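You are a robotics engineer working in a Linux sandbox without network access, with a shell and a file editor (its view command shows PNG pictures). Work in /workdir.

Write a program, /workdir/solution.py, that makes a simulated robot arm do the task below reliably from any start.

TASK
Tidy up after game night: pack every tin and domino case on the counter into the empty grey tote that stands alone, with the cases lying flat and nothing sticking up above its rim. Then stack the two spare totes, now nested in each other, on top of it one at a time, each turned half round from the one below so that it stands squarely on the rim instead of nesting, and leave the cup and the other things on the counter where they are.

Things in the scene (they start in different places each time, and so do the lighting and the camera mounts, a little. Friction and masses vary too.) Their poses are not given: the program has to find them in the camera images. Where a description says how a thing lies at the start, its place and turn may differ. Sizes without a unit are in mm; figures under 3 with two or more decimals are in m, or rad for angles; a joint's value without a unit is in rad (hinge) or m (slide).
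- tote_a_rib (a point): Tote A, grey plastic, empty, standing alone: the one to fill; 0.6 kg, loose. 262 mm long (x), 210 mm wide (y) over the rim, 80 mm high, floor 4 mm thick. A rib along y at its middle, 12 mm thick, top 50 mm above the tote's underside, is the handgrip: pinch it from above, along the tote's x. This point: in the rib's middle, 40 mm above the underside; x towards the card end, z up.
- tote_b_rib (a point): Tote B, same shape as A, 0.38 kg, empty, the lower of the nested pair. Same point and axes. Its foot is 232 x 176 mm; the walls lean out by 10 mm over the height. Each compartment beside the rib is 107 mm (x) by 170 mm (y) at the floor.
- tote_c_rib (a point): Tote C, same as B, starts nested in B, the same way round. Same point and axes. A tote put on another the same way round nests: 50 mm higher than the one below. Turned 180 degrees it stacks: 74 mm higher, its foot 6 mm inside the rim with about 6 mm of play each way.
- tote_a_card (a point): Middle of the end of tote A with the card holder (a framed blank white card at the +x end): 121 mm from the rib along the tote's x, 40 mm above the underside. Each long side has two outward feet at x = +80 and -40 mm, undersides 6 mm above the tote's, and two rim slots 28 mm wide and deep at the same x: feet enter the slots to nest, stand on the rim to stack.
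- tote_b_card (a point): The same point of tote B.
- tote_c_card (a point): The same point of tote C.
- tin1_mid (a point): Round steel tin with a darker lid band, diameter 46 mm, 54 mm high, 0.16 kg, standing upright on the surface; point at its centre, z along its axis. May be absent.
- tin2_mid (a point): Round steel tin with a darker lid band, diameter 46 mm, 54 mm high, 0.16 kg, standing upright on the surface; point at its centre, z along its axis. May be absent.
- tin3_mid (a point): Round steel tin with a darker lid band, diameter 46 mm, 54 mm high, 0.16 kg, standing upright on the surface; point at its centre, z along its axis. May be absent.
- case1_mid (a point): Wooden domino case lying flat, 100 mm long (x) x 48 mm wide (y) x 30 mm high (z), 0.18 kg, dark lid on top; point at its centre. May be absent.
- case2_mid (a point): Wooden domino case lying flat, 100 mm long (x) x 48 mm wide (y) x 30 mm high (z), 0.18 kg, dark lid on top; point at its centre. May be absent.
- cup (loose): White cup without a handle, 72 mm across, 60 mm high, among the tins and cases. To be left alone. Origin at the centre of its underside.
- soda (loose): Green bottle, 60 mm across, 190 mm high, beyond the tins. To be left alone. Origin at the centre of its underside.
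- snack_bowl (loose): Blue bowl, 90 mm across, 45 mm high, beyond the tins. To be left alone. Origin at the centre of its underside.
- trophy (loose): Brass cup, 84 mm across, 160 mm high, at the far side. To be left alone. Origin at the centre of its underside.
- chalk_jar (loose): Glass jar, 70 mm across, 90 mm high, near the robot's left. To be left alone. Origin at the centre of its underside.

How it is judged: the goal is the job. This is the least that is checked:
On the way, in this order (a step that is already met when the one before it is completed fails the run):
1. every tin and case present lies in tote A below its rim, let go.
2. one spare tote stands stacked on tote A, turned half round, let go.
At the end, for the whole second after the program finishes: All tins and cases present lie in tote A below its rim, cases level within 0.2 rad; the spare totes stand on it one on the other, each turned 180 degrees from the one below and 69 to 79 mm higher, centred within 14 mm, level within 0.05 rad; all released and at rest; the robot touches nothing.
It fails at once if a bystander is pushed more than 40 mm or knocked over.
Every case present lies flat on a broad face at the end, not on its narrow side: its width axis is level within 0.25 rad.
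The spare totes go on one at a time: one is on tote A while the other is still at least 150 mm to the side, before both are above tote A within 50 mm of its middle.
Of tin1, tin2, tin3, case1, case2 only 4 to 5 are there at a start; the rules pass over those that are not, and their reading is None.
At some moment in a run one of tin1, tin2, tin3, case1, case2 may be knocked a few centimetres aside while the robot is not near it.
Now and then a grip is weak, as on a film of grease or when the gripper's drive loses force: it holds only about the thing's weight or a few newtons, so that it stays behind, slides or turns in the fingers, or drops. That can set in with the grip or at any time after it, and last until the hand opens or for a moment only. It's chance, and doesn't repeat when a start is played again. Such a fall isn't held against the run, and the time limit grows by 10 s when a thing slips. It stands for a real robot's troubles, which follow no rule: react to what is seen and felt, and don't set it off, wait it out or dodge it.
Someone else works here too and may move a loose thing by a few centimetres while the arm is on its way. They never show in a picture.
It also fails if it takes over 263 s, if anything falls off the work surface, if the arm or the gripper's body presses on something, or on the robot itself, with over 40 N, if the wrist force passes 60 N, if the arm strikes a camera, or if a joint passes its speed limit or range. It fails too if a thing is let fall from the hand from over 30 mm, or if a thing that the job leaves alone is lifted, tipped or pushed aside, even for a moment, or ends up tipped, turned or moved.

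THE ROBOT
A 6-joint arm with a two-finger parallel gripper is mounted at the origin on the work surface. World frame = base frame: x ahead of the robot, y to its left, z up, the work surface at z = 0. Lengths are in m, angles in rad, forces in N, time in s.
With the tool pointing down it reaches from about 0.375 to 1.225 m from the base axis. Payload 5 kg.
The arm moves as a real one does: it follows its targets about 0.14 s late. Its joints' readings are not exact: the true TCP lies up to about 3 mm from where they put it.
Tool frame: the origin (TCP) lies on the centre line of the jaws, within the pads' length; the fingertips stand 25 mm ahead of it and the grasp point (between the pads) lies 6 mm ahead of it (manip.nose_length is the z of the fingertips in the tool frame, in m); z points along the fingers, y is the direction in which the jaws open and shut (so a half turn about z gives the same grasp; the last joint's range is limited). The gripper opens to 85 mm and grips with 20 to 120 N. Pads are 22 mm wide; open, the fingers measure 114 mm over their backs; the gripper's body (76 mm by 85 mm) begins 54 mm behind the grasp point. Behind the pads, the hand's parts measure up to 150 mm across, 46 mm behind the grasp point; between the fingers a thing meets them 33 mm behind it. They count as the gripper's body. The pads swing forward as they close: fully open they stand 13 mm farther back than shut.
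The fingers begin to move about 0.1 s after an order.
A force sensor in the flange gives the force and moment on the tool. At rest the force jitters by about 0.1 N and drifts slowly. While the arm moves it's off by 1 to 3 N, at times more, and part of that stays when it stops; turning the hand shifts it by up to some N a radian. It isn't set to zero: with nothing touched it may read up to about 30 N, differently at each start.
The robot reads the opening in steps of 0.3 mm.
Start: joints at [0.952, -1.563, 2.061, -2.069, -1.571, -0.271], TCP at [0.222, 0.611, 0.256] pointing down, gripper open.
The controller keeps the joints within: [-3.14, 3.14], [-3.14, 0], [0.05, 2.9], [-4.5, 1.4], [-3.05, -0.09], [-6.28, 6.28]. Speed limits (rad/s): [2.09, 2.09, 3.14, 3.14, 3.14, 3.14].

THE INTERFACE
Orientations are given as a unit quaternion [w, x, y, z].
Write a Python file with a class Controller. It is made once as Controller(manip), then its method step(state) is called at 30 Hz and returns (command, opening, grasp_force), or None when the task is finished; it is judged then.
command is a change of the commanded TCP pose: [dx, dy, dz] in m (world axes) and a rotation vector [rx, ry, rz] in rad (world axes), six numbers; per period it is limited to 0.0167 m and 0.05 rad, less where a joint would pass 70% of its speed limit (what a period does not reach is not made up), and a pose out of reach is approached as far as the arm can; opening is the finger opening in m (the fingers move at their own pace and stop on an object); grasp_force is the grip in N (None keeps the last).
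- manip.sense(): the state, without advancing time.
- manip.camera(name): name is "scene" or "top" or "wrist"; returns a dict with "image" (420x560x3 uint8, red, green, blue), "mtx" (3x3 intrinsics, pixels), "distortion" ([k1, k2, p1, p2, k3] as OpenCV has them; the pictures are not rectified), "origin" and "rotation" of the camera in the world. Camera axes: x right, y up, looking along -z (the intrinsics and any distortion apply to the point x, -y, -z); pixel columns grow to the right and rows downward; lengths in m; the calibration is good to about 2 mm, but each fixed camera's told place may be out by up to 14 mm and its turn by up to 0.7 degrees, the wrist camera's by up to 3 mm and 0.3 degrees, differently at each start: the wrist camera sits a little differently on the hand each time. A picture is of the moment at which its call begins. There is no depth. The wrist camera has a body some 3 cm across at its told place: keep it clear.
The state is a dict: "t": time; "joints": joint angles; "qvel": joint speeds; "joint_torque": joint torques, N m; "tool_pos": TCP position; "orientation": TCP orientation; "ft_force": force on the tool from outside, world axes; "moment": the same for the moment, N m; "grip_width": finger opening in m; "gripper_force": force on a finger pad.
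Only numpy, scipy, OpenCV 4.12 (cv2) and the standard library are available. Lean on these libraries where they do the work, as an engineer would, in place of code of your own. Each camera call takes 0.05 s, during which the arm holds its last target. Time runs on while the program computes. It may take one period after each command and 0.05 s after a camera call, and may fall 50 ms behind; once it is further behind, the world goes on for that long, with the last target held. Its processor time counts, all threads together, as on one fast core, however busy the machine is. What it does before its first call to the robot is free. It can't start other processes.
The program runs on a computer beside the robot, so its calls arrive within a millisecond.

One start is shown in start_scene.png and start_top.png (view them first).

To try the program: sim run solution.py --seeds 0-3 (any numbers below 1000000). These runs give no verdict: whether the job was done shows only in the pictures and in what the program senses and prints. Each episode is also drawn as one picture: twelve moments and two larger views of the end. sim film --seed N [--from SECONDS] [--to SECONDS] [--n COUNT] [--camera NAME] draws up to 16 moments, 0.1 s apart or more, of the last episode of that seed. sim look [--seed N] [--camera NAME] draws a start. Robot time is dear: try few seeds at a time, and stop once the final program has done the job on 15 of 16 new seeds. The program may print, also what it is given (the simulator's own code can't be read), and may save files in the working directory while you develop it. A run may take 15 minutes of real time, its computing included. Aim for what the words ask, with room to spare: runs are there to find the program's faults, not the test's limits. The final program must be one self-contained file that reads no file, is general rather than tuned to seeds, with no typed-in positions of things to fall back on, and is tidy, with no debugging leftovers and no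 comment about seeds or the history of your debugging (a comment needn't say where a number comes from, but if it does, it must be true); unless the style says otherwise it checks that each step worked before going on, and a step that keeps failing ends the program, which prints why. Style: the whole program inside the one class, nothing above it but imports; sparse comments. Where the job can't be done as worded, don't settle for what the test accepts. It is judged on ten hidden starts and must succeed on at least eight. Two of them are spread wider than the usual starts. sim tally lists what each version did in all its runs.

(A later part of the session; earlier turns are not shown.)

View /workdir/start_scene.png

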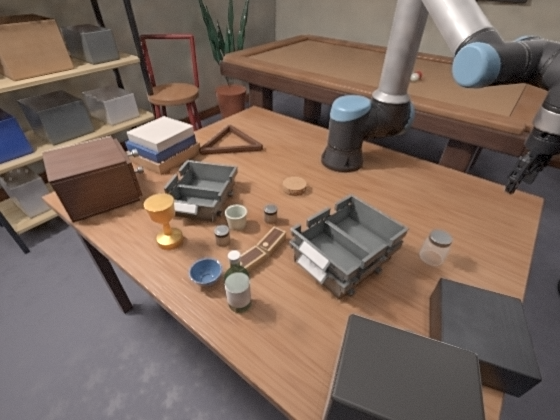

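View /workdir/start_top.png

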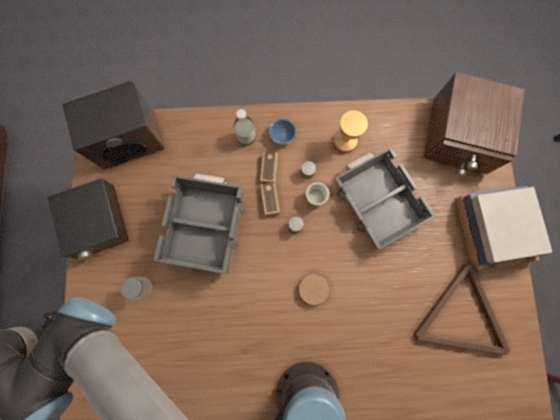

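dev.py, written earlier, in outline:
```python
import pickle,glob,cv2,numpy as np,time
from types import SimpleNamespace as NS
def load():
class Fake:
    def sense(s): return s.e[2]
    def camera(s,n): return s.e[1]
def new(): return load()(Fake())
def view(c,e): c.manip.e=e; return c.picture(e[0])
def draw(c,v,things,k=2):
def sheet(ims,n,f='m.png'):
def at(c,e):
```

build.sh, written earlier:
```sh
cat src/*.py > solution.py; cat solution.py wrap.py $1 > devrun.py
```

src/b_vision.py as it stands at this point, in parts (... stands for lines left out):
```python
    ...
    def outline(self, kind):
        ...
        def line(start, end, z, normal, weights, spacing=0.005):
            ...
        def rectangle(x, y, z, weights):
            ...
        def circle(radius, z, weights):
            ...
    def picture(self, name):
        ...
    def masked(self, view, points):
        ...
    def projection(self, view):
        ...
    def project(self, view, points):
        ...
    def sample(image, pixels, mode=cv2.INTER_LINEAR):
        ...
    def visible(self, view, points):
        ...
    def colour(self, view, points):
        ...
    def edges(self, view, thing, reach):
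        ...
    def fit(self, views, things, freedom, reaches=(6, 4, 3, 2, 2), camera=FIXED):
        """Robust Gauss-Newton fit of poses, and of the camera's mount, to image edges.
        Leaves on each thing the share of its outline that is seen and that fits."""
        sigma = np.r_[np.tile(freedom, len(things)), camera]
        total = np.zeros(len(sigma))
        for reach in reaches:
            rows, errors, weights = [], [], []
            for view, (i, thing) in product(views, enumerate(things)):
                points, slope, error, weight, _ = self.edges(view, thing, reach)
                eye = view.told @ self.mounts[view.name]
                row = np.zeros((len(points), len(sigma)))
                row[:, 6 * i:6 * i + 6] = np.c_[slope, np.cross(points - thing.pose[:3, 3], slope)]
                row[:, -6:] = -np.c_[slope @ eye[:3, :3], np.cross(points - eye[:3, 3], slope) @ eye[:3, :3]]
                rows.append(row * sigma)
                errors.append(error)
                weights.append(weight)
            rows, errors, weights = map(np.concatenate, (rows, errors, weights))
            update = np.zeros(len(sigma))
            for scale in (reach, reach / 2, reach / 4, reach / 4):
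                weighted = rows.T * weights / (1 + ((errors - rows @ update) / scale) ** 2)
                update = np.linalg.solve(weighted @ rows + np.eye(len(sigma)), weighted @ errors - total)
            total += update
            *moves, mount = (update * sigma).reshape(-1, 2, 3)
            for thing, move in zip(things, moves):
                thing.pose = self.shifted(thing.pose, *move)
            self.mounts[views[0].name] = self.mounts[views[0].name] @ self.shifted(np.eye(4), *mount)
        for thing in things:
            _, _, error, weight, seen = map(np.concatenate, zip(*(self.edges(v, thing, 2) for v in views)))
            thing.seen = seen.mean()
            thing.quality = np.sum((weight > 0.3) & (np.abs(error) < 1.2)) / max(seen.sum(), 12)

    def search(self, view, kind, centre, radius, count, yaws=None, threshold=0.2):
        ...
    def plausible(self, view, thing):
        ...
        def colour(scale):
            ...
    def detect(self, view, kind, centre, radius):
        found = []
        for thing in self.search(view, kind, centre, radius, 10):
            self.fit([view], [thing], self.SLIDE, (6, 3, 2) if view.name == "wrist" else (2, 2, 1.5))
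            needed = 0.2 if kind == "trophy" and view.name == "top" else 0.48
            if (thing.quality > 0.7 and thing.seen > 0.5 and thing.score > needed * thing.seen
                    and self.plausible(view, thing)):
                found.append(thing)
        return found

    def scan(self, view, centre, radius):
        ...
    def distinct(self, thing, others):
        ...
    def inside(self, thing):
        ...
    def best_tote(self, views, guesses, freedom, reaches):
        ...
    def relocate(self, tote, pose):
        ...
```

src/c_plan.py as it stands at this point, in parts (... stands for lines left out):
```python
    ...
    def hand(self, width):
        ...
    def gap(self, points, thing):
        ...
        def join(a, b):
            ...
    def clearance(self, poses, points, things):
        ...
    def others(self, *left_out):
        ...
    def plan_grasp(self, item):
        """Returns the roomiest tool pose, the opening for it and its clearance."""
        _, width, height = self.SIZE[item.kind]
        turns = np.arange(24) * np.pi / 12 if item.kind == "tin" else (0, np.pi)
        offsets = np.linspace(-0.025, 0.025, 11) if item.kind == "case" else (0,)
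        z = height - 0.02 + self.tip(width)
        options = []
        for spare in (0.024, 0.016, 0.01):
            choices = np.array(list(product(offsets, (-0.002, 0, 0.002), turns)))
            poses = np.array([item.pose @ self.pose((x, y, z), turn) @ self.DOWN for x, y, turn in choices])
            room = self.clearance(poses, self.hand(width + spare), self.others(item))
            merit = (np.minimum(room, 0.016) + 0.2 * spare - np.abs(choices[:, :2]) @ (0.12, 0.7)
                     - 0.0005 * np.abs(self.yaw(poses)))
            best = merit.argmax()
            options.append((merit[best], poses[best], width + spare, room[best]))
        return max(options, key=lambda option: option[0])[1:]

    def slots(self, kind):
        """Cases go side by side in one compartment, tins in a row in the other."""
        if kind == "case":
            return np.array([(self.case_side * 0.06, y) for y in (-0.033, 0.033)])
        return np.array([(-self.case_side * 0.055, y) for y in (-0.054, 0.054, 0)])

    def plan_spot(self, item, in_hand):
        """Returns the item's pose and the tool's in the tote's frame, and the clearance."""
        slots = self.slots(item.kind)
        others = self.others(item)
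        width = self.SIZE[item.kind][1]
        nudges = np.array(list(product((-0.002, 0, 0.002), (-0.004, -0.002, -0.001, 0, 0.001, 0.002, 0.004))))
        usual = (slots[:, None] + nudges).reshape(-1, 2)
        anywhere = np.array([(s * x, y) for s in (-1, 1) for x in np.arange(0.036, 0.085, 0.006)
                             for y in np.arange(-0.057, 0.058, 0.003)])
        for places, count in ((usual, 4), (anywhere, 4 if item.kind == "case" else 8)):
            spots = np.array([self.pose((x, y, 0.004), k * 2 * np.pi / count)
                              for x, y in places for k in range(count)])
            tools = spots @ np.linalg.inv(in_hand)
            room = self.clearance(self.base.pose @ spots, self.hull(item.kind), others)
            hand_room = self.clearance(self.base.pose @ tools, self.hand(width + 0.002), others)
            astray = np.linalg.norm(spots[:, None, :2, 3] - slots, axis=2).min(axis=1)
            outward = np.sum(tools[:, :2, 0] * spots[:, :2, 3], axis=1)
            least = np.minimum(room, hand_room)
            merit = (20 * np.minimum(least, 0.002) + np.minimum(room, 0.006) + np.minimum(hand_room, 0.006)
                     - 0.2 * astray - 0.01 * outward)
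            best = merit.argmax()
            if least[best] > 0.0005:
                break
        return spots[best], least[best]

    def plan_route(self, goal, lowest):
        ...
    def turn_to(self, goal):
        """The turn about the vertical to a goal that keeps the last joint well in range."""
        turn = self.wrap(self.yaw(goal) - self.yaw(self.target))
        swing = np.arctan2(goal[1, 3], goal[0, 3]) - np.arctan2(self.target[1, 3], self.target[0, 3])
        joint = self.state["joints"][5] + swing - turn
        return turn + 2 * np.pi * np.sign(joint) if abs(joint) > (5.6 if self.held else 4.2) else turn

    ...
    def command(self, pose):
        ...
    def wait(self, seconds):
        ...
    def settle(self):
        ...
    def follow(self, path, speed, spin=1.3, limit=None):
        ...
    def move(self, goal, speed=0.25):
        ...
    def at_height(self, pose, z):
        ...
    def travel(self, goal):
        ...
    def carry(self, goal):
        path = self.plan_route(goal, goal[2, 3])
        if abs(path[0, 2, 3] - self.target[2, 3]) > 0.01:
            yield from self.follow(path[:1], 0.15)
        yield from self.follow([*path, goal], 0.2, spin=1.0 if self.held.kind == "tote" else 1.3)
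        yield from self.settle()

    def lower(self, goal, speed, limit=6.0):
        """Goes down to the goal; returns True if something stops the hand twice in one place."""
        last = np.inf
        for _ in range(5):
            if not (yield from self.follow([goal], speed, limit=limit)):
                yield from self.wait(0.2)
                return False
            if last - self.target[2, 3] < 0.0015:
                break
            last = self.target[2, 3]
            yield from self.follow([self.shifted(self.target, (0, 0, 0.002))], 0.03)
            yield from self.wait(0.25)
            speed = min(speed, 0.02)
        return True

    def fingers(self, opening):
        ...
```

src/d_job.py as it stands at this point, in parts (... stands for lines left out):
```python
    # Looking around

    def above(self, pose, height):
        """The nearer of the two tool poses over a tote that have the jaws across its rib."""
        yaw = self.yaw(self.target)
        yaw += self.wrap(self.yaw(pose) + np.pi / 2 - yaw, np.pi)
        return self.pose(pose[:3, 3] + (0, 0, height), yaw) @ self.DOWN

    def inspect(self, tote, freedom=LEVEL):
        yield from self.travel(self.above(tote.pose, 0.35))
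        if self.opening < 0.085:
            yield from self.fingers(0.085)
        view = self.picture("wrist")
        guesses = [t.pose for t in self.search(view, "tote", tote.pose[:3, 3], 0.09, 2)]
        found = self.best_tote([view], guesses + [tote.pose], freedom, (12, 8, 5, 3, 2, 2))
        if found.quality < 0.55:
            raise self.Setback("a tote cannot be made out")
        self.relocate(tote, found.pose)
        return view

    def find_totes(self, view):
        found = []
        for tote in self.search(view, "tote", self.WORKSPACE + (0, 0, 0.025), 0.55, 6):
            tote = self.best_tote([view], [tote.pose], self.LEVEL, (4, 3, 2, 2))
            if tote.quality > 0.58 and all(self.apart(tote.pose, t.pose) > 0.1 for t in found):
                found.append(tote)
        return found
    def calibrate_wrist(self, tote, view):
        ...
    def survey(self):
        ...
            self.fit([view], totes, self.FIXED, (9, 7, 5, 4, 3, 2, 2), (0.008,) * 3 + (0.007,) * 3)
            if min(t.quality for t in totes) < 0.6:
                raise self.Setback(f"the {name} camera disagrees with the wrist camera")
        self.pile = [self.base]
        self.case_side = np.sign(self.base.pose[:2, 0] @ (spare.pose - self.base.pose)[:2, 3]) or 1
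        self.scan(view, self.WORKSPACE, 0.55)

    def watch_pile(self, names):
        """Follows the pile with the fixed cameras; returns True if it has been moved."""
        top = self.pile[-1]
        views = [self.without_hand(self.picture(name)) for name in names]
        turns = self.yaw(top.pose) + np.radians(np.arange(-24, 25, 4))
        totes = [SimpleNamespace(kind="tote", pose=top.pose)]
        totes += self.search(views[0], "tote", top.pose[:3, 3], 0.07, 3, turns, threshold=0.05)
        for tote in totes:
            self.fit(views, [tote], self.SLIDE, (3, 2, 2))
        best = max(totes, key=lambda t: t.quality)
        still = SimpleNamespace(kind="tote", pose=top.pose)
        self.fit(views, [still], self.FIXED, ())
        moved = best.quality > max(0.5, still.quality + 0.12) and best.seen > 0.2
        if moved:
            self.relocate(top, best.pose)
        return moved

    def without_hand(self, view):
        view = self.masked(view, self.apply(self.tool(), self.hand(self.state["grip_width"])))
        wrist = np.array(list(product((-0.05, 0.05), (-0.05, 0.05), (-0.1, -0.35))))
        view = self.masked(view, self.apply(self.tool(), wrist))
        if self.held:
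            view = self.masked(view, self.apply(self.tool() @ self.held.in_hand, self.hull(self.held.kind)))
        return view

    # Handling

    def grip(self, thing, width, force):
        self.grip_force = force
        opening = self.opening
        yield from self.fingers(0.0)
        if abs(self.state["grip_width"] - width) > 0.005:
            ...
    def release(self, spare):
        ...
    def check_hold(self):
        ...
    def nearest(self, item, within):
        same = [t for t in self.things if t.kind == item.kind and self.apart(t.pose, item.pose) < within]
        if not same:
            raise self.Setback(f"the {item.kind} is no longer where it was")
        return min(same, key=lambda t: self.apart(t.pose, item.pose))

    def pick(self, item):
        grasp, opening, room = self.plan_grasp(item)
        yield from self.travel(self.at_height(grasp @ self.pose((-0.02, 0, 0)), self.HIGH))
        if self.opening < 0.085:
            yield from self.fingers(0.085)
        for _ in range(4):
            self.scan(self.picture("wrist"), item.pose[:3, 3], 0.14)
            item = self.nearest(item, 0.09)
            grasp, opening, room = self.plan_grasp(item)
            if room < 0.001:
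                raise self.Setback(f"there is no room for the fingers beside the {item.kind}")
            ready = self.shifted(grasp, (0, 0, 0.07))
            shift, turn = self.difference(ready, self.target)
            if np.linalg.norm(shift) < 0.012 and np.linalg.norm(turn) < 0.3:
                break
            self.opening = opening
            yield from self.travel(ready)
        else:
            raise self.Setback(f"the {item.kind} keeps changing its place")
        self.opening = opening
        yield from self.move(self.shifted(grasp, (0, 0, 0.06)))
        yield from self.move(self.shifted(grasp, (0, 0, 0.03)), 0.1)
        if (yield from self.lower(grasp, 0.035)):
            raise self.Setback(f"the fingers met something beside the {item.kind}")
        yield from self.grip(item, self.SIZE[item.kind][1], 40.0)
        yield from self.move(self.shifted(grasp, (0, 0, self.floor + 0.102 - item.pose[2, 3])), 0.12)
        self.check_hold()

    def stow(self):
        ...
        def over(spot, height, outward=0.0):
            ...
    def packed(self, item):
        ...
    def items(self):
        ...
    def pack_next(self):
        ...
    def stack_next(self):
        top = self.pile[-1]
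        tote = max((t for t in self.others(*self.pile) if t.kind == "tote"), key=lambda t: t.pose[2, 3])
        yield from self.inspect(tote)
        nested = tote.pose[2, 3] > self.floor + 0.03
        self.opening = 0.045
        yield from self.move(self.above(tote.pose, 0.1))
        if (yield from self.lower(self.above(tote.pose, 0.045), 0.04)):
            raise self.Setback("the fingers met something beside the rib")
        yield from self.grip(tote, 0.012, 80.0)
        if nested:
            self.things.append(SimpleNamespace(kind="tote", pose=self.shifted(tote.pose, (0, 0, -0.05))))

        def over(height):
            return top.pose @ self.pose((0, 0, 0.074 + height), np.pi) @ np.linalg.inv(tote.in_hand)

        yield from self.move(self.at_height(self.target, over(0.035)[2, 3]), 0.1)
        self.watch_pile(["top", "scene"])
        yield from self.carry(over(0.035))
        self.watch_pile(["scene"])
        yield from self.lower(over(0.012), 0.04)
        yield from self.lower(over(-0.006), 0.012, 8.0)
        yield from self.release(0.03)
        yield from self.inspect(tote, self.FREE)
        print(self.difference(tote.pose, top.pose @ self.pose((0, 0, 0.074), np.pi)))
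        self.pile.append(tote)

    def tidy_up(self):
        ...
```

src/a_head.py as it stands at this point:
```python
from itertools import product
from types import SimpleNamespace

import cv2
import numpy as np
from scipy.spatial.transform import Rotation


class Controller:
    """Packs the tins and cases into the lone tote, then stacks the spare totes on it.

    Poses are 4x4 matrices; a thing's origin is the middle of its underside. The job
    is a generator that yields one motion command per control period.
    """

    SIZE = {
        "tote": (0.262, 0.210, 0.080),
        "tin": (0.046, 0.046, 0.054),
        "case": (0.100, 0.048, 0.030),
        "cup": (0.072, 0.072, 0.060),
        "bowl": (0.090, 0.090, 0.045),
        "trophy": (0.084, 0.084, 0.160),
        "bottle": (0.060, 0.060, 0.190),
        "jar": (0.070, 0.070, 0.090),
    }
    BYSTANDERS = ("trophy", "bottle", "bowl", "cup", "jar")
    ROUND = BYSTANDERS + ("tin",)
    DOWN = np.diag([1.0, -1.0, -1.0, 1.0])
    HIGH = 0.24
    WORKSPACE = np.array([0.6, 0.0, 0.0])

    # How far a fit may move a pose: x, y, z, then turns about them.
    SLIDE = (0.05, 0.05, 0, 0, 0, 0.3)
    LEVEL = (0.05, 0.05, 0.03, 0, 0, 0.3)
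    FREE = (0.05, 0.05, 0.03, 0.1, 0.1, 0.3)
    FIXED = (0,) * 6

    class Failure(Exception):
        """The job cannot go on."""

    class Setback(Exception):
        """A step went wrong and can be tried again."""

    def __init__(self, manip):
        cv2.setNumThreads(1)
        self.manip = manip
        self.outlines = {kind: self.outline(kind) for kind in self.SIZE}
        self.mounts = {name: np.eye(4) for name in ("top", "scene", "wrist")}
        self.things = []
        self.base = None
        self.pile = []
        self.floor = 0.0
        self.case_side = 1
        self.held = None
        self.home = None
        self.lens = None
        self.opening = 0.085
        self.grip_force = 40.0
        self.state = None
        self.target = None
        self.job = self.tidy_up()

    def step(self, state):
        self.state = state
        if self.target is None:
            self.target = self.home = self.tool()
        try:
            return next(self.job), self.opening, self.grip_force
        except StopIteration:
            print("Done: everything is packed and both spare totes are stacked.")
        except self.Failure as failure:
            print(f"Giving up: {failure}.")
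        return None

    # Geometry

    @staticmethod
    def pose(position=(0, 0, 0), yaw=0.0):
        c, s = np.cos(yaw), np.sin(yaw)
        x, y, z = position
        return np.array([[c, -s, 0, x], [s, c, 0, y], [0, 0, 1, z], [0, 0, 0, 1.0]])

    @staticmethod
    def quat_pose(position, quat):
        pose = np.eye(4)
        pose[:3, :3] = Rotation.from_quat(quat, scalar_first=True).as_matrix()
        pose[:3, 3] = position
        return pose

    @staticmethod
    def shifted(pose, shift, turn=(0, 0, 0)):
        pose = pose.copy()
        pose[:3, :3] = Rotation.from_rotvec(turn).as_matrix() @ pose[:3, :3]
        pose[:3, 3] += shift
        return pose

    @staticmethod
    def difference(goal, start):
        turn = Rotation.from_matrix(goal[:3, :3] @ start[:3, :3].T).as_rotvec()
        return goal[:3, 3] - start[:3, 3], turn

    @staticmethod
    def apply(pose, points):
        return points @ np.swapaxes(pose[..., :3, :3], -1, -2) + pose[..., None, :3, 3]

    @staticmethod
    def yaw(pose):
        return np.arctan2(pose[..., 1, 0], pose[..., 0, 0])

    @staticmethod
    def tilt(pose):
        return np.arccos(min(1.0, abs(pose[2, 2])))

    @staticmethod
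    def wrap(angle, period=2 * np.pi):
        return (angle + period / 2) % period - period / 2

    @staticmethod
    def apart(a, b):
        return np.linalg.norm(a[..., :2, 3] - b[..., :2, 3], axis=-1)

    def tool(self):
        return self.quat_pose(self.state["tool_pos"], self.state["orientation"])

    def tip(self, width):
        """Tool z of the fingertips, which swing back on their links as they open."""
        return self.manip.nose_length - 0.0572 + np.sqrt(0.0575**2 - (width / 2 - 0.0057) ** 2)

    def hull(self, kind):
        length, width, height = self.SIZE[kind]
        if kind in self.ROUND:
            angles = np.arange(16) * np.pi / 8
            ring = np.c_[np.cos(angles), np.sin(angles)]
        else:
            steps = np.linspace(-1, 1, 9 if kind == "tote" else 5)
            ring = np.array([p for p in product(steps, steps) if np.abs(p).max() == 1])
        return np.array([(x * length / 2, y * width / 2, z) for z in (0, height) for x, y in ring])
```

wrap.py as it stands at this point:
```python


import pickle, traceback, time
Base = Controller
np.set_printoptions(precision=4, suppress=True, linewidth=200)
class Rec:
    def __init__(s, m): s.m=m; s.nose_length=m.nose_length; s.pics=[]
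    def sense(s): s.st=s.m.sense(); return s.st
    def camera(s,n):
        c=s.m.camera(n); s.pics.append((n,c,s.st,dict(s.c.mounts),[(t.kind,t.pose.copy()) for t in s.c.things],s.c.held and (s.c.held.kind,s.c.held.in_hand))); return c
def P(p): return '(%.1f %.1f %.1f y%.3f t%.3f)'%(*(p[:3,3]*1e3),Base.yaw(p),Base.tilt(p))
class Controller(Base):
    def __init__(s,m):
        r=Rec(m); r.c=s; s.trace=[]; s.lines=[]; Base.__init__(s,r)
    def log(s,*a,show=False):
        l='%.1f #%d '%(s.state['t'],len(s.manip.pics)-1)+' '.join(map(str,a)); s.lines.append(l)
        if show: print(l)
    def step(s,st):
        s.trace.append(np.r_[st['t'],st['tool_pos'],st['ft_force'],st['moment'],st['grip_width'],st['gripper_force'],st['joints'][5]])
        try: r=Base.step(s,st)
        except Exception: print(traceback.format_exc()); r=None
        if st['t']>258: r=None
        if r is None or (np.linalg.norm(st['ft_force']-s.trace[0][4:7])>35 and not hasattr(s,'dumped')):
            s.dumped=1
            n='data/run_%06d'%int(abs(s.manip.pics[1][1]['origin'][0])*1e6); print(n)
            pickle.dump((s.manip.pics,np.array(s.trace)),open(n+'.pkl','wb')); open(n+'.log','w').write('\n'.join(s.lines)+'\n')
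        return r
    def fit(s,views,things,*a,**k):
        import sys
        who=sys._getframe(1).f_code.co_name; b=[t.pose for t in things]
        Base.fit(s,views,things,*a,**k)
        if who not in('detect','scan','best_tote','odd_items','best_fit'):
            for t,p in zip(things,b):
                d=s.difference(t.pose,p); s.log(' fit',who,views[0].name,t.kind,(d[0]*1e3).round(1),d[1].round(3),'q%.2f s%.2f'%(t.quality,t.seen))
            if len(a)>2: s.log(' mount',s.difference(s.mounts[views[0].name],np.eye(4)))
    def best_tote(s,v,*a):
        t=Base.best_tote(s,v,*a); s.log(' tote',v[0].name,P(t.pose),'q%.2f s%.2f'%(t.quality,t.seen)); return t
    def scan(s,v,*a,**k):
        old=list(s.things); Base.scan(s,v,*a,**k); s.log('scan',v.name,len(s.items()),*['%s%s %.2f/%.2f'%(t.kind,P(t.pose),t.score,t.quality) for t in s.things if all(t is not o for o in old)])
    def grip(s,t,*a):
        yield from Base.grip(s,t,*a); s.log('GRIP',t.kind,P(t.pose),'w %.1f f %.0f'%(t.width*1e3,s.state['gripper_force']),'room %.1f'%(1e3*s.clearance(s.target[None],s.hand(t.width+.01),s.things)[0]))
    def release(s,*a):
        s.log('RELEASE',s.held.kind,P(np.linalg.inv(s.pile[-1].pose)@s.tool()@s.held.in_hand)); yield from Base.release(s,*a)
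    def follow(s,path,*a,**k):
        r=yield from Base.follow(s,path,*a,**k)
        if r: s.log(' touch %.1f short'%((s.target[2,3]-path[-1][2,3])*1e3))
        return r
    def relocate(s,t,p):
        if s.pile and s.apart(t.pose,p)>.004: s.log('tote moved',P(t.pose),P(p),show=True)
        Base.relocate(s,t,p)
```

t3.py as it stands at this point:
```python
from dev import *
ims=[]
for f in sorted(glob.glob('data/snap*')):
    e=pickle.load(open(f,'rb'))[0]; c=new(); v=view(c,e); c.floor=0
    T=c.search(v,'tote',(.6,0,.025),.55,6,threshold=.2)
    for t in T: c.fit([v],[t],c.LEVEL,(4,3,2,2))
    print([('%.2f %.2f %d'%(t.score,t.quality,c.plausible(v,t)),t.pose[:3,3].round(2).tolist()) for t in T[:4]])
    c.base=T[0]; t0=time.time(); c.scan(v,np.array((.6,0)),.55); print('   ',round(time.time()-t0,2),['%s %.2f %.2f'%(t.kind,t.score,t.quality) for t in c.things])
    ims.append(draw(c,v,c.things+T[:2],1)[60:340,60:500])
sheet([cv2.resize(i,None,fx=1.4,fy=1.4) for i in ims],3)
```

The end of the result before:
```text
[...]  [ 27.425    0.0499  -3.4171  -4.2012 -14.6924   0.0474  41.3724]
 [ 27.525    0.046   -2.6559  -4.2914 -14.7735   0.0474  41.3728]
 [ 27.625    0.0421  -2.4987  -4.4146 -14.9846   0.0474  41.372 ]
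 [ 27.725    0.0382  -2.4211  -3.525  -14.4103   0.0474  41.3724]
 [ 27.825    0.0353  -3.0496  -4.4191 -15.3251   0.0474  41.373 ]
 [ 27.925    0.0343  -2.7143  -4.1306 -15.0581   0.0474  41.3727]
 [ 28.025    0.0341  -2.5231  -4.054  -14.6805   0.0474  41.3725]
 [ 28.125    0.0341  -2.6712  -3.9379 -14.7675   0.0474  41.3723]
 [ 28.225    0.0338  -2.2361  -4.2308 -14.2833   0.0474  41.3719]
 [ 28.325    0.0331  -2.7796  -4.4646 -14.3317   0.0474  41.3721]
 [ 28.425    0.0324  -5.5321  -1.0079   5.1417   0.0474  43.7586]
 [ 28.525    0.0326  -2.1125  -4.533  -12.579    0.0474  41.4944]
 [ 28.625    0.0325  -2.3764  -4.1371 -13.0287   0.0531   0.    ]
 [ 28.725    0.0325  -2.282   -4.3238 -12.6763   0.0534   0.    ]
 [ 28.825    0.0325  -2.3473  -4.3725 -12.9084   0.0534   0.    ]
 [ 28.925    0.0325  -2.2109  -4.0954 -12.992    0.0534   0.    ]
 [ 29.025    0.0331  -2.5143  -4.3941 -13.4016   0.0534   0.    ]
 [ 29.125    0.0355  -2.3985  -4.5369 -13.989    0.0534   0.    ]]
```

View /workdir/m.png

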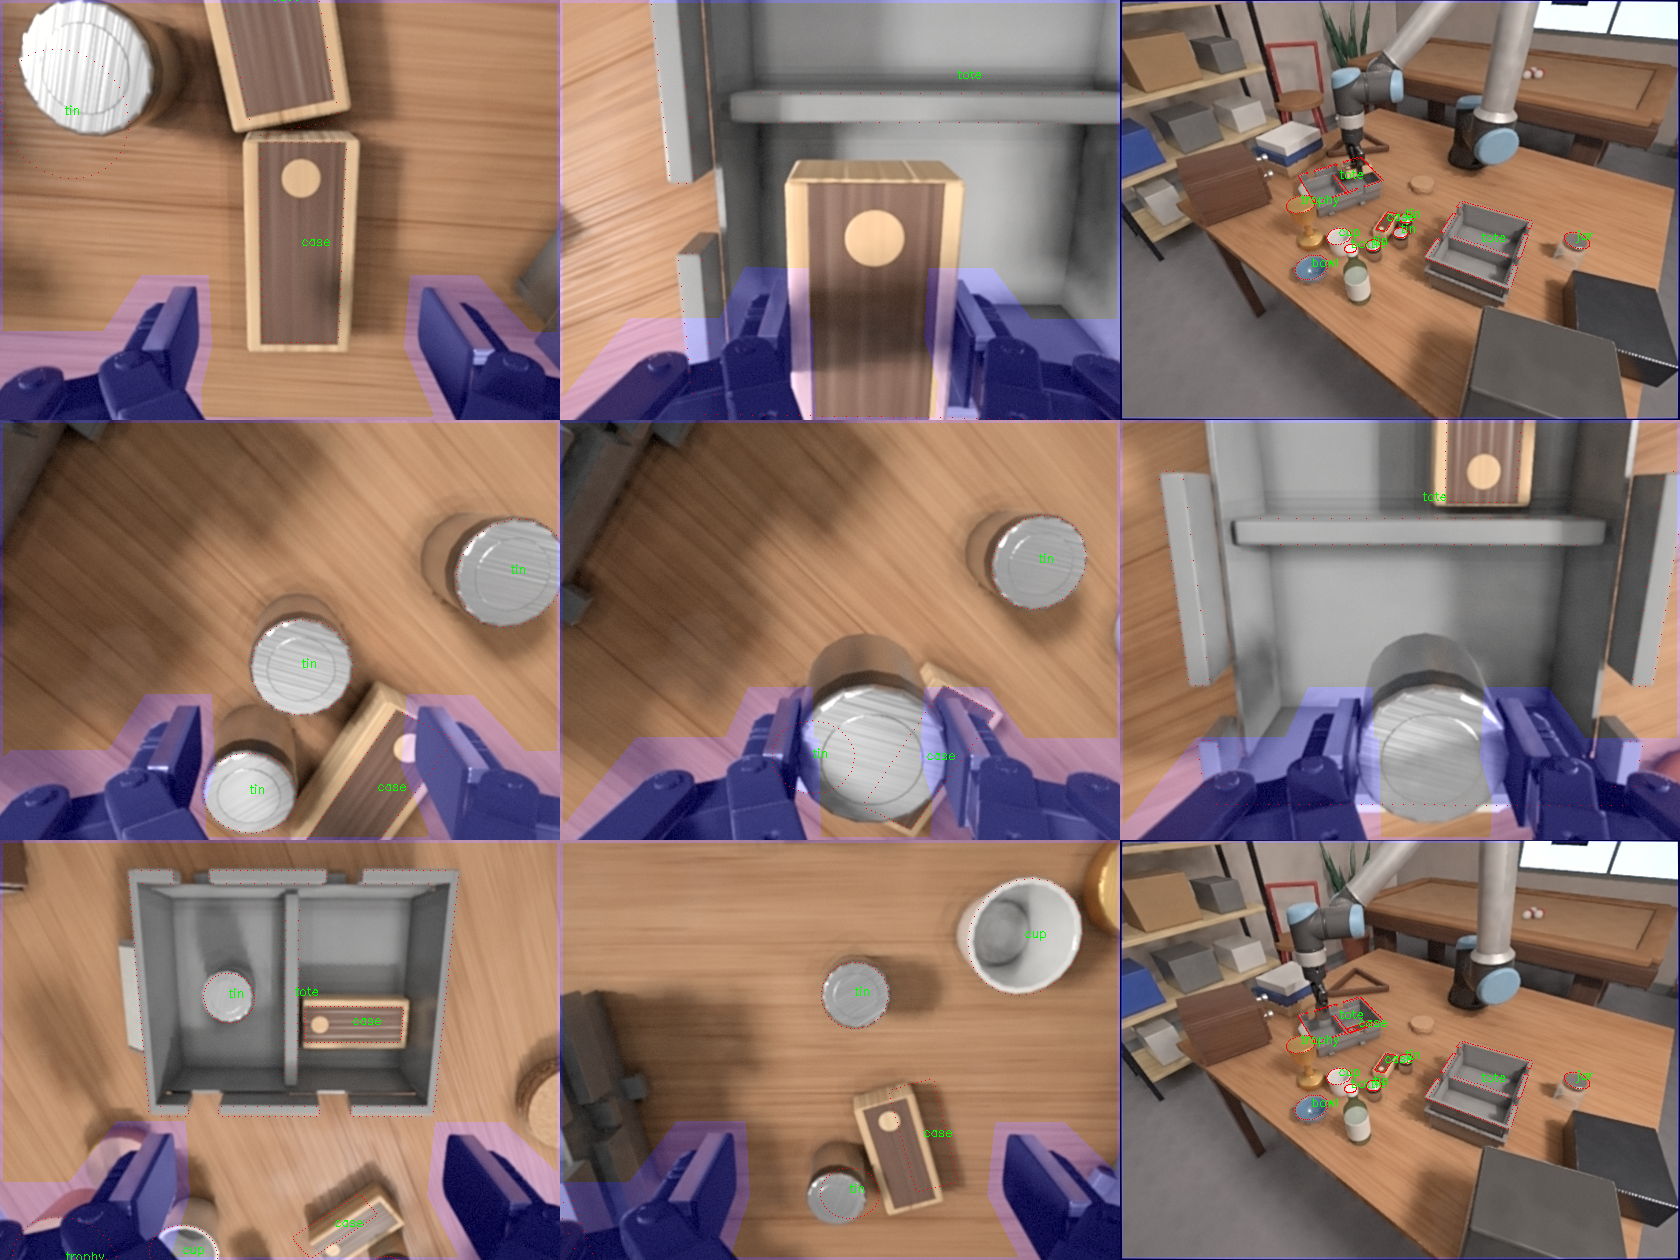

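```bash
cd /workdir; python3 - <<'E'
s=open('src/b_vision.py').read()
s=s.replace('''            _, _, error, weight, seen = map(np.concatenate, zip(*(self.edges(v, thing, 2) for v in views)))
            thing.seen = seen.mean()
            thing.quality = np.sum((weight > 0.3) & (np.abs(error) < 1.2)) / max(seen.sum(), 12)
''','''            self.rate(views, thing)

    def rate(self, views, thing):
        """Notes on the thing what share of its outline is in view, and what share of that fits."""
        depth = self.project(views[0], self.apply(thing.pose, self.outlines[thing.kind][:, :3]))[1].mean()
        slack = np.clip(0.0011 * views[0].matrix[0, 0] / depth, 1.2, 5)
        matches = [self.edges(view, thing, round(slack + 1)) for view in views]
        _, _, error, weight, seen = map(np.concatenate, zip(*matches))
        thing.seen = seen.mean()
        thing.quality = np.sum((weight > 0.3) & (np.abs(error) < slack)) / max(seen.sum(), 12)
''').replace('''to image edges.
        Leaves on each thing the share of its outline that is seen and that fits."""''','to image edges."""')
s=s.replace("thing.quality > 0.7 and thing.seen > 0.5 and","thing.quality > 0.65 and thing.seen > 0.6 and")
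open('src/b_vision.py','w').write(s)

s=open('src/c_plan.py').read()
s=s.replace("speed = min(speed, 0.02)","speed = min(speed, 0.01)")
s=s.replace("- 0.0005 * np.abs(self.yaw(poses)))","- 0.0006 * np.abs(self.wrap(self.yaw(poses) - self.yaw(self.target))))")
s=s.replace('''- 0.2 * astray - 0.01 * outward)''','''- 0.2 * astray - 0.005 * outward - 0.0004 * np.abs(turn))''')
s=s.replace('''            least = np.min''','''            turn = self.wrap(self.yaw(self.base.pose @ tools) - self.yaw(self.target))
            least = np.min''')
s=s.replace("(5.6 if self.held else 4.2)","5.9")
open('src/c_plan.py','w').write(s)

s=open('src/d_job.py').read()
a=s.index("    def above"); b=s.index("    def inspect")
s=s[:a]+'''    def above(self, pose, height):
        """The handier of the two tool poses over a tote that have the jaws across its rib."""
        yaw = self.yaw(self.target) + 0.4 * self.state["joints"][5]
        yaw += self.wrap(self.yaw(pose) + np.pi / 2 - yaw, np.pi)
        return self.pose(pose[:3, 3] + (0, 0, height), yaw) @ self.DOWN

    def look_from(self, pose):
        if self.target[2, 3] < self.HIGH:
            yield from self.follow([self.at_height(self.target, self.HIGH)], 0.35)
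        self.opening = 0.085
        yield from self.travel(pose)
        return self.picture("wrist")

    def look_over(self, place):
        """Scans the counter round a place with the wrist camera."""
        yaw = self.yaw(self.target) + 0.4 * self.state["joints"][5]
        view = yield from self.look_from(self.pose((*place[:2], 0.37), yaw) @ self.DOWN @ self.pose((0.04, 0, 0)))
        self.scan(view, place, 0.26)

'''+s[b:]
s=s.replace('''        yield from self.travel(self.above(tote.pose, 0.35))
        if self.opening < 0.085:
            yield from self.fingers(0.085)
        view = self.picture("wrist")
''','''        view = yield from self.look_from(self.above(tote.pose, 0.35))
''')
s=s[:s.index("    def watch_pile")].rstrip()+'''
        middle = np.mean([t.pose[:3, 3] for t in self.items()] or [self.WORKSPACE], axis=0)
        yield from self.look_over(middle)
        self.count = int(np.clip(len(self.items()), 4, 5))

    def watch(self, tote, names=("scene",)):
        """Follows a tote with the fixed cameras; returns True if it has been moved."""
        views = [self.without_hand(self.picture(name)) for name in names]
        turns = self.yaw(tote.pose) + np.radians(np.arange(-24, 25, 4))
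        guesses = self.search(views[0], "tote", tote.pose[:3, 3], 0.07, 3, turns, threshold=0.05)
        for guess in guesses:
            self.fit(views, [guess], self.SLIDE, (3, 2, 2))
        self.rate(views, tote)
        best = max([tote, *guesses], key=lambda t: t.quality)
        moved = (best.quality > max(0.5, tote.quality + 0.12) and best.seen > 0.2
                 and self.apart(best.pose, tote.pose) > 0.006)
        if moved:
            self.relocate(tote, best.pose)
        return moved

'''+s[s.index("    def without_hand"):s.index("    # Handling")]
open('src/d_job.py','w').write(s)
s=open('src/a_head.py').read()
s=s.replace("        self.case_side = 1\n","        self.case_side = 1\n        self.count = 0\n")
open('src/a_head.py','w').write(s)
E
cat > src/e_job.py <<'E'
    # Gripping

    def grip(self, thing, width, force):
        self.grip_force = force
        opening = self.opening
        for _ in range(3):
            yield from self.fingers(0.0)
            if abs(self.state["grip_width"] - width) < 0.005 and self.state["gripper_force"] > force / 2:
                break
            yield from self.fingers(opening)
        else:
            raise self.Setback(f"the fingers get no firm hold of the {thing.kind}")
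        in_hand = np.linalg.inv(self.tool()) @ thing.pose
        if thing.kind == "tin":
            square = 0.0
        else:
            square = np.round(self.yaw(self.DOWN @ in_hand) / (np.pi / 2)) * np.pi / 2
        thing.in_hand = self.pose(in_hand[:3, 3] * (1, 0, 1)) @ self.DOWN @ self.pose(yaw=square)
        thing.width = self.state["grip_width"]
        thing.origin = self.tool() @ thing.in_hand
        self.held, self.things = thing, self.others(thing)

    def release(self, spare):
        thing, self.held = self.held, None
        thing.pose = self.tool() @ thing.in_hand
        self.things.append(thing)
        yield from self.fingers(thing.width + spare)
        yield from self.follow([self.target @ self.pose((0, 0, -0.025))], 0.1)

    def sight_held(self, view, guess):
        item = SimpleNamespace(kind=self.held.kind, pose=self.tool() @ guess)
        freedom = self.FREE if item.kind == "case" else self.LEVEL[:3] + (0, 0, 0)
        self.fit([view], [item], freedom, (20, 14, 8, 5, 4, 4))
        return np.linalg.inv(self.tool()) @ item.pose, item.quality

    def check_hold(self):
        """Allows for a little slip of the held item; after more, puts it back down."""
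        item = self.held
        view = self.picture("wrist")
        sight, quality = self.sight_held(view, item.sight)
        shift, turn = self.difference(sight, item.sight)
        if quality > item.sharpness - 0.35 and (np.linalg.norm(shift) > 0.0025 or np.linalg.norm(turn) > 0.05):
            item.in_hand = sight @ np.linalg.inv(item.sight) @ item.in_hand
            item.sight = sight
        if quality <= item.sharpness - 0.35 or self.tilt(item.in_hand) > 0.12:
            yield from self.put_back()
            raise self.Setback(f"the {item.kind} turned in the fingers")
        return self.masked(view, self.apply(self.tool() @ item.in_hand, self.hull(item.kind) * 1.08))

    def holding_at(self, pose):
        """The upright tool pose that brings the held thing to a pose."""
        in_hand = self.DOWN @ self.held.in_hand
        return pose @ np.linalg.inv(self.pose(in_hand[:3, 3], self.yaw(in_hand))) @ self.DOWN

    def put_back(self):
        place = self.holding_at(self.held.origin)
        if self.apart(place, self.target) > 0.02:
            yield from self.carry(self.at_height(place, self.target[2, 3]))
        yield from self.move(self.shifted(place, (0, 0, 0.05)), 0.1)
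        yield from self.lower(self.shifted(place, (0, 0, -0.02)), 0.015, 4.0)
        yield from self.release(0.012)

    # Packing

    def items(self):
        return [t for t in self.things if t.kind != "tote" and t.kind not in self.BYSTANDERS]

    def packed(self, item):
        return self.inside(item)

    def nearest(self, item):
        same = [t for t in self.things if t.kind == item.kind and self.apart(t.pose, item.pose) < 0.09
                and self.inside(t) == self.inside(item)]
        if not same:
            raise self.Setback(f"the {item.kind} is no longer where it was")
        return min(same, key=lambda t: self.apart(t.pose, item.pose))

    def pick(self, item):
        grasp = self.plan_grasp(item)[0]
        view = yield from self.look_from(self.at_height(grasp @ self.pose((-0.02, 0, 0)), self.HIGH))
        for _ in range(5):
            self.scan(view, item.pose[:3, 3], 0.14)
            item = self.nearest(item)
            grasp, self.opening, room = self.plan_grasp(item)
            if room < 0.001:
                raise self.Setback(f"there is no room for the fingers beside the {item.kind}")
            ready = self.shifted(grasp, (0, 0, 0.06))
            shift, turn = self.difference(ready, self.target)
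            if np.linalg.norm(shift) < 0.012 and np.linalg.norm(turn) < 0.3:
                break
            yield from self.travel(ready)
            for tote in self.totes():
                if self.apart(tote.pose, ready) < 0.28:
                    self.watch(tote)
            view = self.picture("wrist")
        else:
            raise self.Setback(f"the {item.kind} keeps changing its place")
        yield from self.follow([ready, self.shifted(grasp, (0, 0, 0.027))], 0.08)
        yield from self.wait(0.15)
        if (yield from self.lower(grasp, 0.02)):
            raise self.Setback(f"the fingers met something beside the {item.kind}")
        yield from self.grip(item, self.SIZE[item.kind][1], 30.0)
        item.sight, item.sharpness = self.sight_held(self.picture("wrist"), item.in_hand)
        yield from self.move(self.holding_at(self.at_height(item.origin, self.floor + 0.104)), 0.15)
        yield from self.check_hold()

    def stow(self):
        item = self.held

        def over(height, outward=0.0):
            offset = self.pose((np.copysign(outward, spot[0, 3]), 0, height))
            return self.holding_at(self.base.pose @ offset @ spot)

        spot, room = self.plan_spot(item)
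        if room < -0.001:
            yield from self.put_back()
            raise self.Setback(f"there is no room in the tote for the {item.kind}")
        for _ in range(4):
            yield from self.carry(over(0.1))
            if not self.watch(self.base):
                break
        view = yield from self.check_hold()
        tote = SimpleNamespace(kind="tote", pose=self.base.pose)
        self.fit([view], [tote], (0.001, 0.001, 0, 0, 0, 0.005), (16, 10, 6, 4, 3))
        if tote.quality > 0.55:
            self.relocate(self.base, tote.pose)
        # The end wall leans out, so a case has more play if it enters a little towards it.
        lead = 0.0025 if item.kind == "case" else 0.0
        yield from self.move(over(0.083, lead))
        if not (yield from self.lower(over(0.004), 0.03, via=[over(0.035, lead)])):
            yield from self.follow([over(-0.01)], 0.008, limit=4.0)
        if self.target[2, 3] - over(0)[2, 3] > 0.022:
            yield from self.move(over(0.1), 0.1)
            yield from self.put_back()
            raise self.Setback(f"the {item.kind} met something on its way into the tote")
        yield from self.release(0.006)

    def check_tote(self):
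        view = yield from self.inspect(self.base)
        self.scan(view, self.base.pose[:3, 3], 0.15)

    def pack_next(self):
        """Packs one item; returns False when none is left."""
        if all(map(self.packed, self.items())) and len(self.items()) < 5:
            yield from self.travel(self.home)
            self.scan(self.picture("top"), self.WORKSPACE, 0.55)
        loose = [t for t in self.items() if not self.packed(t)]
        before = len(self.items()) - len(loose)
        if not loose and before < self.count:
            raise self.Setback("a tin or case cannot be found")
        if not loose:
            return False
        yield from self.pick(max(loose, key=lambda t: min(self.plan_grasp(t)[2], 0.012) + 0.001 * (t.kind == "case")))
        yield from self.stow()
        yield from self.check_tote()
        if sum(map(self.packed, self.items())) <= before:
            raise self.Setback("the item is not seen lying in the tote")
        return True

    def find_items_again(self):
        place = self.target[:3, 3].copy()
        yield from self.check_tote()
        yield from self.look_over(place)

    # Stacking

    def totes(self):
        return [t for t in self.things if t.kind == "tote"]

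    def seat(self, height=0.0):
        return self.pile[-1].pose @ self.pose((0, 0, 0.074 + height), np.pi)

    def joins_pile(self, tote):
        shift, turn = self.difference(tote.pose, self.seat())
        if np.hypot(*shift[:2]) > 0.0065 or abs(shift[2]) > 0.003 or np.linalg.norm(turn) > 0.035:
            return False
        tote.pose = self.pose(tote.pose[:3, 3], self.yaw(tote.pose))
        self.pile.append(tote)
        return True

    def lift_tote(self, tote):
        if self.tilt(tote.pose) < 0.025:
            tote.pose = self.pose(tote.pose[:3, 3], self.yaw(tote.pose))
        turn = self.wrap(self.yaw(self.target) - self.yaw(tote.pose))

        def over(height):
            return tote.pose @ self.pose((0, 0, height), np.copysign(np.pi / 2, turn)) @ self.DOWN

        self.opening = 0.05
        yield from self.move(over(0.115) @ self.pose((0.03, 0, 0)))
        close = SimpleNamespace(kind="tote", pose=tote.pose)
        self.fit([self.picture("wrist")], [close], (0.001, 0.001, 0.001, 0, 0, 0.005), (10, 6, 4))
        if self.watch(tote) or close.quality < 0.45:
            raise self.Setback("the spare tote is no longer where it was")
        yield from self.move(over(0.085), 0.1)
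        if (yield from self.lower(over(0.045), 0.025)):
            raise self.Setback("the fingers met something beside the rib")
        yield from self.grip(tote, 0.012, 80.0)
        if len(self.totes()) < 2:
            self.things.append(SimpleNamespace(kind="tote", pose=self.shifted(tote.pose, (0, 0, -0.05))))
        clear = max(self.seat(0.04)[2, 3], tote.pose[2, 3] + 0.04 + 0.15 * self.tilt(tote.pose))
        lifted = self.holding_at(self.pose((*tote.origin[:2, 3], clear), self.yaw(tote.origin)))
        yield from self.follow([self.shifted(self.target, (0, 0, 0.035))], 0.05)
        yield from self.move(lifted, 0.15)

    def stack_next(self):
        tote = max((t for t in self.others(*self.pile) if t.kind == "tote"), key=lambda t: t.pose[2, 3])
        yield from self.inspect(tote, self.FREE)
        if self.joins_pile(tote):
            return
        yield from self.lift_tote(tote)
        start = self.target
        for _ in range(3):
            self.watch(self.pile[-1], ("top", "scene"))
            yield from self.carry(self.holding_at(self.seat(0.04)))
            if not self.watch(self.pile[-1]):
                break
            yield from self.carry(start)
        else:
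            raise self.Failure("the packed tote keeps changing its place")
        if not (yield from self.lower(self.holding_at(self.seat(0.01)), 0.02)):
            yield from self.lower(self.holding_at(self.seat(-0.008)), 0.008, 8.0)
        yield from self.release(0.03)
        yield from self.inspect(tote, self.FREE)
        if not self.joins_pile(tote):
            raise self.Setback("the tote does not stand squarely on the one below")

    def find_totes_again(self):
        yield from self.wait(0.1)

    # The job

    def persist(self, step, recover=None, tries=5):
        for attempt in range(tries):
            try:
                if attempt and recover:
                    yield from recover()
                return (yield from step())
            except self.Setback as setback:
                if self.held or attempt == tries - 1:
                    raise self.Failure(setback) from None
                print(f"Trying again at {self.state['t']:.0f} s: {setback}.")

    def tidy_up(self):
        yield from self.persist(self.survey, tries=3)
        while (yield from self.persist(self.pack_next, self.find_items_again)):
            pass
        while len(self.pile) < 3:
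            yield from self.persist(self.stack_next, self.find_totes_again)
E
python3 - <<'E'
s=open('/workdir/src/c_plan.py').read()
s=s.replace("def plan_spot(self, item, in_hand):","def plan_spot(self, item):").replace("spots @ np.linalg.inv(in_hand)","self.holding_at(spots)").replace("Returns the item's pose and the tool's in the tote's frame, and the clearance.","Returns a pose for the held item in the tote's frame, and its clearance.")
s=s.replace("def lower(self, goal, speed, limit=6.0):","def lower(self, goal, speed, limit=6.0, via=()):").replace("            if not (yield from self.follow([goal], speed, limit=limit)):","            path = [pose for pose in via if pose[2, 3] < self.target[2, 3]] + [goal]\n            if not (yield from self.follow(path, speed, limit=limit)):")
open('/workdir/src/c_plan.py','w').write(s)
s=open('/workdir/wrap.py').read()
s=s.replace("'best_fit'","'best_fit','watch'")+'''    def watch(s,t,*a):
        r=Base.watch(s,t,*a); s.log(' watch',a,r,'q%.2f s%.2f'%(t.quality,t.seen)); return r
    def joins_pile(s,t):
        d=np.linalg.inv(s.seat())@t.pose
        if np.linalg.norm(d[:2,3])<.1: s.log('SEAT',P(d),show=True)
        return Base.joins_pile(s,t)
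    def check_tote(s):
        yield from Base.check_tote(s); s.log('IN TOTE',*[t.kind+P(np.linalg.inv(s.base.pose)@t.pose) for t in s.items() if s.inside(t)])
'''
open('/workdir/wrap.py','w').write(s)
E
cat > t5.py <<'E'
from dev import *
for f in sorted(glob.glob('data/snap*')):
    e=pickle.load(open(f,'rb'))[0]; c=new(); v=view(c,e); c.lens=np.array([.0728,-.0092,-.1171]); c.target=c.tool()
    c.things=c.find_totes(v); c.base=min(c.things,key=lambda t:t.pose[2,3]); c.floor=c.base.pose[2,3]
    c.scan(v,c.WORKSPACE,.55); I=c.items(); rest=c.others(*I); r=[]
    for t in I: c.things=rest; r.append((t.kind,round(c.plan_grasp(t)[2]*1e3)))
    print(len(rest),r)
L,tr=run('337893'); print(tr[np.searchsorted(tr[:,0],17.4),:4])
E
python3 t5.py; sh build.sh; time sim run devrun.py --seeds 2; cat data/run_337893.log | cut -c1-250 | tail -75
```

```text
7 [('tin', 39), ('tin', 54), ('tin', 16), ('case', 44), ('case', 16)]
7 [('tin', 27), ('tin', 22), ('case', 32), ('case', 16)]
7 [('tin', 18), ('tin', 47), ('tin', 17), ('case', 24)]
7 [('tin', 62), ('case', 19), ('tin', 42), ('tin', 74), ('case', 16)]
7 [('tin', 18), ('tin', 96), ('tin', 31), ('case', 44), ('case', 15)]
7 [('tin', 94), ('tin', 39), ('tin', 39), ('case', 12)]
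7 [('tin', 84), ('tin', 52), ('tin', 42), ('case', 23)]
7 [('tin', 42), ('tin', 21), ('tin', 81), ('case', 17)]
7 [('tin', 89), ('tin', 72), ('tin', 49), ('case', 23)]
7 [('tin', 36), ('tin', 29), ('tin', 37), ('case', 34)]
7 [('tin', 16), ('tin', 71), ('tin', 25), ('case', 22)]
7 [('tin', 107), ('tin', 68), ('case', 41), ('case', 68)]
[17.4083  0.4793 -0.0211  0.1672]
seed 2: ran (166.48 s, 4.22 s of it while the program computed)
  peaks (forces smoothed over 0.04 s; joint_speed as a share of its limit): {'wrist_N': 16.12, 'joint_speed': 0.49}; upsets: ['tin1 was moved 19 mm at 19.2 s', 'case2 knocked at 51.5 s']
  printed:
    Trying again at 113 s: the tin is no longer where it was.
    140.1 #56 SEAT (-0.7 -0.4 -0.3 y-0.002 t0.004)
    165.0 #63 SEAT (1.5 -3.4 0.5 y-0.004 t0.006)
    Done: everything is packed and both spare totes are stacked.
    data/run_337893
seed 2 drawn, picture: /workdir/pics/film_15_2.png
1 run
46.2 #22  watch () False q0.70 s0.79
46.3 #23  fit sight_held wrist tin [-0.2 -0.3  0.3] [0. 0. 0.] q1.00 s0.48
46.3 #23  fit stow wrist tote [-0.4  0.1  0. ] [0.    0.    0.001] q0.86 s0.25
50.9 #23  touch 10.3 short
50.9 #23 RELEASE tin (55.3 53.9 4.2 y-1.571 t0.001)
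54.1 #24  tote wrist (530.7 -261.7 -4.8 y-0.390 t0.000) q0.85 s1.00
54.1 #24 scan wrist 5 tin(601.0 -233.7 -0.4 y-0.000 t0.000) 0.92/0.96 case(462.5 -267.9 -0.4 y2.752 t0.000) 0.86/0.89
54.1 #24 IN TOTE tin(54.4 52.5 4.4 y0.390 t0.000) case(-60.8 -31.7 4.4 y-3.141 t0.000)
56.0 #25 scan wrist 5 tin(543.8 71.0 -4.4 y-0.000 t0.000) 0.91/1.00 case(568.3 19.7 -4.4 y0.298 t0.000) 0.84/1.00
57.4 #26  watch () False q0.94 s1.00
57.5 #27 scan wrist 5 tin(543.5 71.4 -4.4 y0.000 t0.000) 0.92/0.96 case(567.8 20.5 -4.4 y0.299 t0.000) 0.84/1.00
60.8 #27 GRIP tin (543.5 71.4 -4.4 y0.000 t0.000) w 45.1 f 31 room 20.3
60.8 #28  fit sight_held wrist tin [ 0.3 -1.1  2.2] [0. 0. 0.] q1.00 s0.46
62.3 #29  fit sight_held wrist tin [ 0.3  0.8 -6.5] [0. 0. 0.] q1.00 s0.50
64.8 #30  watch () False q0.73 s0.88
64.9 #31  fit sight_held wrist tin [ 0.   3.3 -3.9] [0. 0. 0.] q1.00 s0.50
64.9 #31  fit stow wrist tote [-0.2  0.7  0. ] [0.    0.    0.005] q0.70 s0.33
70.0 #31  touch 5.7 short
70.0 #31 RELEASE tin (55.2 -0.1 -0.3 y-1.571 t0.000)
73.2 #32  tote wrist (530.8 -261.7 -4.8 y-0.390 t0.000) q0.87 s1.00
73.2 #32 scan wrist 5 tin(601.1 -233.7 -0.4 y0.000 t0.000) 0.93/1.00 tin(580.5 -286.1 -0.4 y0.000 t0.000) 0.89/1.00 case(462.5 -267.9 -0.4 y2.749 t0.000) 0.86/0.91
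73.2 #32 IN TOTE tin(54.4 52.6 4.4 y0.390 t0.000) tin(55.3 -3.6 4.4 y0.390 t0.000) case(-60.8 -31.7 4.4 y3.138 t0.000)
75.1 #33 scan wrist 5 tin(700.6 56.8 -4.4 y-0.000 t0.000) 0.84/1.00 case(568.0 19.7 -4.4 y0.299 t0.000) 0.82/0.95
76.5 #34 scan wrist 5 case(568.2 20.8 -4.4 y0.299 t0.000) 0.83/1.00
79.9 #34 GRIP case (568.2 20.8 -4.4 y0.299 t0.000) w 47.4 f 32 room 81.7
79.9 #35  fit sight_held wrist case [-0.6 -0.4  2.7] [-0.012  0.005 -0.001] q1.00 s0.36
81.3 #36  fit sight_held wrist case [-0. -0.  0.] [ 0. -0. -0.] q1.00 s0.36
83.3 #37  watch () False q0.70 s0.82
83.3 #38  fit sight_held wrist case [ 0.3  0.  -0.2] [ 0.002 -0.005  0.001] q1.00 s0.36
83.3 #38  fit stow wrist tote [0.9 1.2 0. ] [ 0.  0. -0.] q0.98 s0.24
87.9 #38  touch 10.4 short
87.9 #38 RELEASE case (-59.5 34.8 4.4 y-0.000 t0.001)
92.1 #39  tote wrist (530.9 -260.8 -4.7 y-0.396 t0.000) q0.87 s1.00
92.1 #39 scan wrist 5 tin(601.5 -233.3 -0.4 y0.000 t0.000) 0.92/1.00 tin(580.7 -285.6 -0.4 y0.000 t0.000) 0.90/1.00 case(462.7 -266.6 -0.4 y2.743 t0.000) 0.87/0.94 case(489.0 -206.1 -0.4 y2.741 t0.000) 0.82/0.89
92.1 #39 IN TOTE tin(54.5 52.6 4.3 y0.396 t0.000) tin(55.5 -3.7 4.3 y0.396 t0.000) case(-60.7 -31.7 4.3 y3.139 t0.000) case(-59.8 34.3 4.3 y3.137 t0.000)
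94.2 #40 scan wrist 6 tin(701.8 56.8 -4.4 y0.000 t0.000) 0.87/0.98 tin(731.1 -39.8 -4.4 y-0.000 t0.000) 0.47/0.66
95.4 #41 scan wrist 6 tin(701.5 57.0 -4.4 y0.000 t0.000) 0.92/0.85
98.8 #41 GRIP tin (701.5 57.0 -4.4 y0.000 t0.000) w 45.1 f 31 room 52.7
98.8 #42  fit sight_held wrist tin [ 0.7  5.1 -5.8] [0. 0. 0.] q1.00 s0.52
100.2 #43  fit sight_held wrist tin [-0.2 -0.1  0.2] [0. 0. 0.] q1.00 s0.50
103.1 #44  watch () False q0.75 s0.93
103.1 #45  fit sight_held wrist tin [-1.1 -1.1  1.5] [0. 0. 0.] q0.87 s0.48
103.1 #45  fit stow wrist tote [0.6 1.6 0. ] [ 0.     0.    -0.001] q0.82 s0.28
107.7 #45  touch 10.4 short
107.7 #45 RELEASE tin (55.4 -56.2 4.3 y-1.571 t0.001)
110.9 #46  tote wrist (531.1 -260.6 -4.9 y-0.396 t0.000) q0.86 s1.00
110.9 #46 scan wrist 6 tin(601.5 -233.1 -0.4 y0.000 t0.000) 0.93/1.00 tin(580.8 -285.4 -0.4 y0.000 t0.000) 0.90/1.00 tin(560.8 -333.1 -0.4 y-0.000 t0.000) 0.89/1.00 case(462.8 -266.5 -0.4 y2.746 t0.000) 0.87/0.89 case(489.1 -205.8 -0.4 y2.737 t0.000)
110.9 #46 IN TOTE tin(54.4 52.5 4.4 y0.396 t0.000) tin(55.4 -3.7 4.4 y0.396 t0.000) tin(55.3 -55.4 4.4 y0.396 t0.000) case(-60.7 -31.7 4.4 y3.141 t0.000) case(-59.9 34.4 4.4 y3.133 t0.000)
112.9 #47 scan wrist 5 cup(739.8 -49.0 -4.4 y-0.000 t0.000) 0.92/1.00 bowl(865.2 -29.8 -4.4 y0.000 t0.000) 0.68/0.97
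114.7 #48  tote wrist (531.1 -260.7 -4.8 y-0.396 t0.000) q0.87 s1.00
114.7 #48 scan wrist 5 tin(601.5 -233.3 -0.4 y0.000 t0.000) 0.92/0.98 tin(580.7 -285.5 -0.4 y0.000 t0.000) 0.90/1.00 tin(560.8 -333.2 -0.4 y0.000 t0.000) 0.88/1.00 case(462.7 -266.7 -0.4 y2.748 t0.000) 0.87/0.88 case(489.0 -206.0 -0.4 y2.738 t0.000) 
114.7 #48 IN TOTE tin(54.4 52.5 4.4 y0.396 t0.000) tin(55.4 -3.7 4.4 y0.396 t0.000) tin(55.4 -55.4 4.4 y0.396 t0.000) case(-60.8 -31.8 4.4 y-3.140 t0.000) case(-59.9 34.3 4.4 y3.134 t0.000)
116.5 #49 scan wrist 5 cup(739.8 -49.8 -4.4 y-0.000 t0.000) 0.92/1.00 bowl(865.1 -30.6 -4.4 y-0.000 t0.000) 0.92/0.96
118.8 #50  tote wrist (566.2 324.1 45.0 y-2.979 t0.014) q0.90 s1.00
120.6 #51  fit lift_tote wrist tote [-1.8  1.3  1.2] [0.   0.   0.01] q0.84 s0.32
120.6 #52  watch () False q0.92 s0.82
124.2 #52 GRIP tote (566.2 324.1 45.0 y-2.979 t0.000) w 11.0 f 79 room 1000.0
126.8 #54  watch (('top', 'scene'),) False q0.85 s1.00
131.3 #55  watch () False q0.74 s0.37
134.8 #55  touch 7.9 short
136.0 #55  touch 7.9 short
136.0 #55 RELEASE tote (0.5 -0.2 73.9 y-3.142 t0.001)
140.1 #56  tote wrist (531.9 -260.7 68.9 y2.744 t0.004) q0.85 s1.00
140.1 #56 SEAT (-0.7 -0.4 -0.3 y-0.002 t0.004)
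142.6 #57  tote wrist (566.2 324.2 -5.0 y-2.979 t0.014) q0.90 s1.00
144.4 #58  fit lift_tote wrist tote [-1.6  1.4  0.7] [0.    0.    0.008] q0.89 s0.32
144.4 #59  watch () False q0.94 s0.79
148.1 #59 GRIP tote (566.2 324.2 -5.0 y-2.979 t0.000) w 11.0 f 80 room 1000.0
151.5 #61  watch (('top', 'scene'),) False q0.85 s1.00
156.7 #62  watch () False q0.68 s0.38
159.7 #62  touch 12.8 short
160.9 #62  touch 12.9 short
160.9 #62 RELEASE tote (-1.0 0.4 78.9 y-3.142 t0.003)
165.0 #63  tote wrist (532.0 -264.4 143.4 y-0.401 t0.006) q0.90 s1.00
165.0 #63 SEAT (1.5 -3.4 0.5 y-0.004 t0.006)

real	2m22.592s
user	0m0.025s
sys	0m0.005s
```

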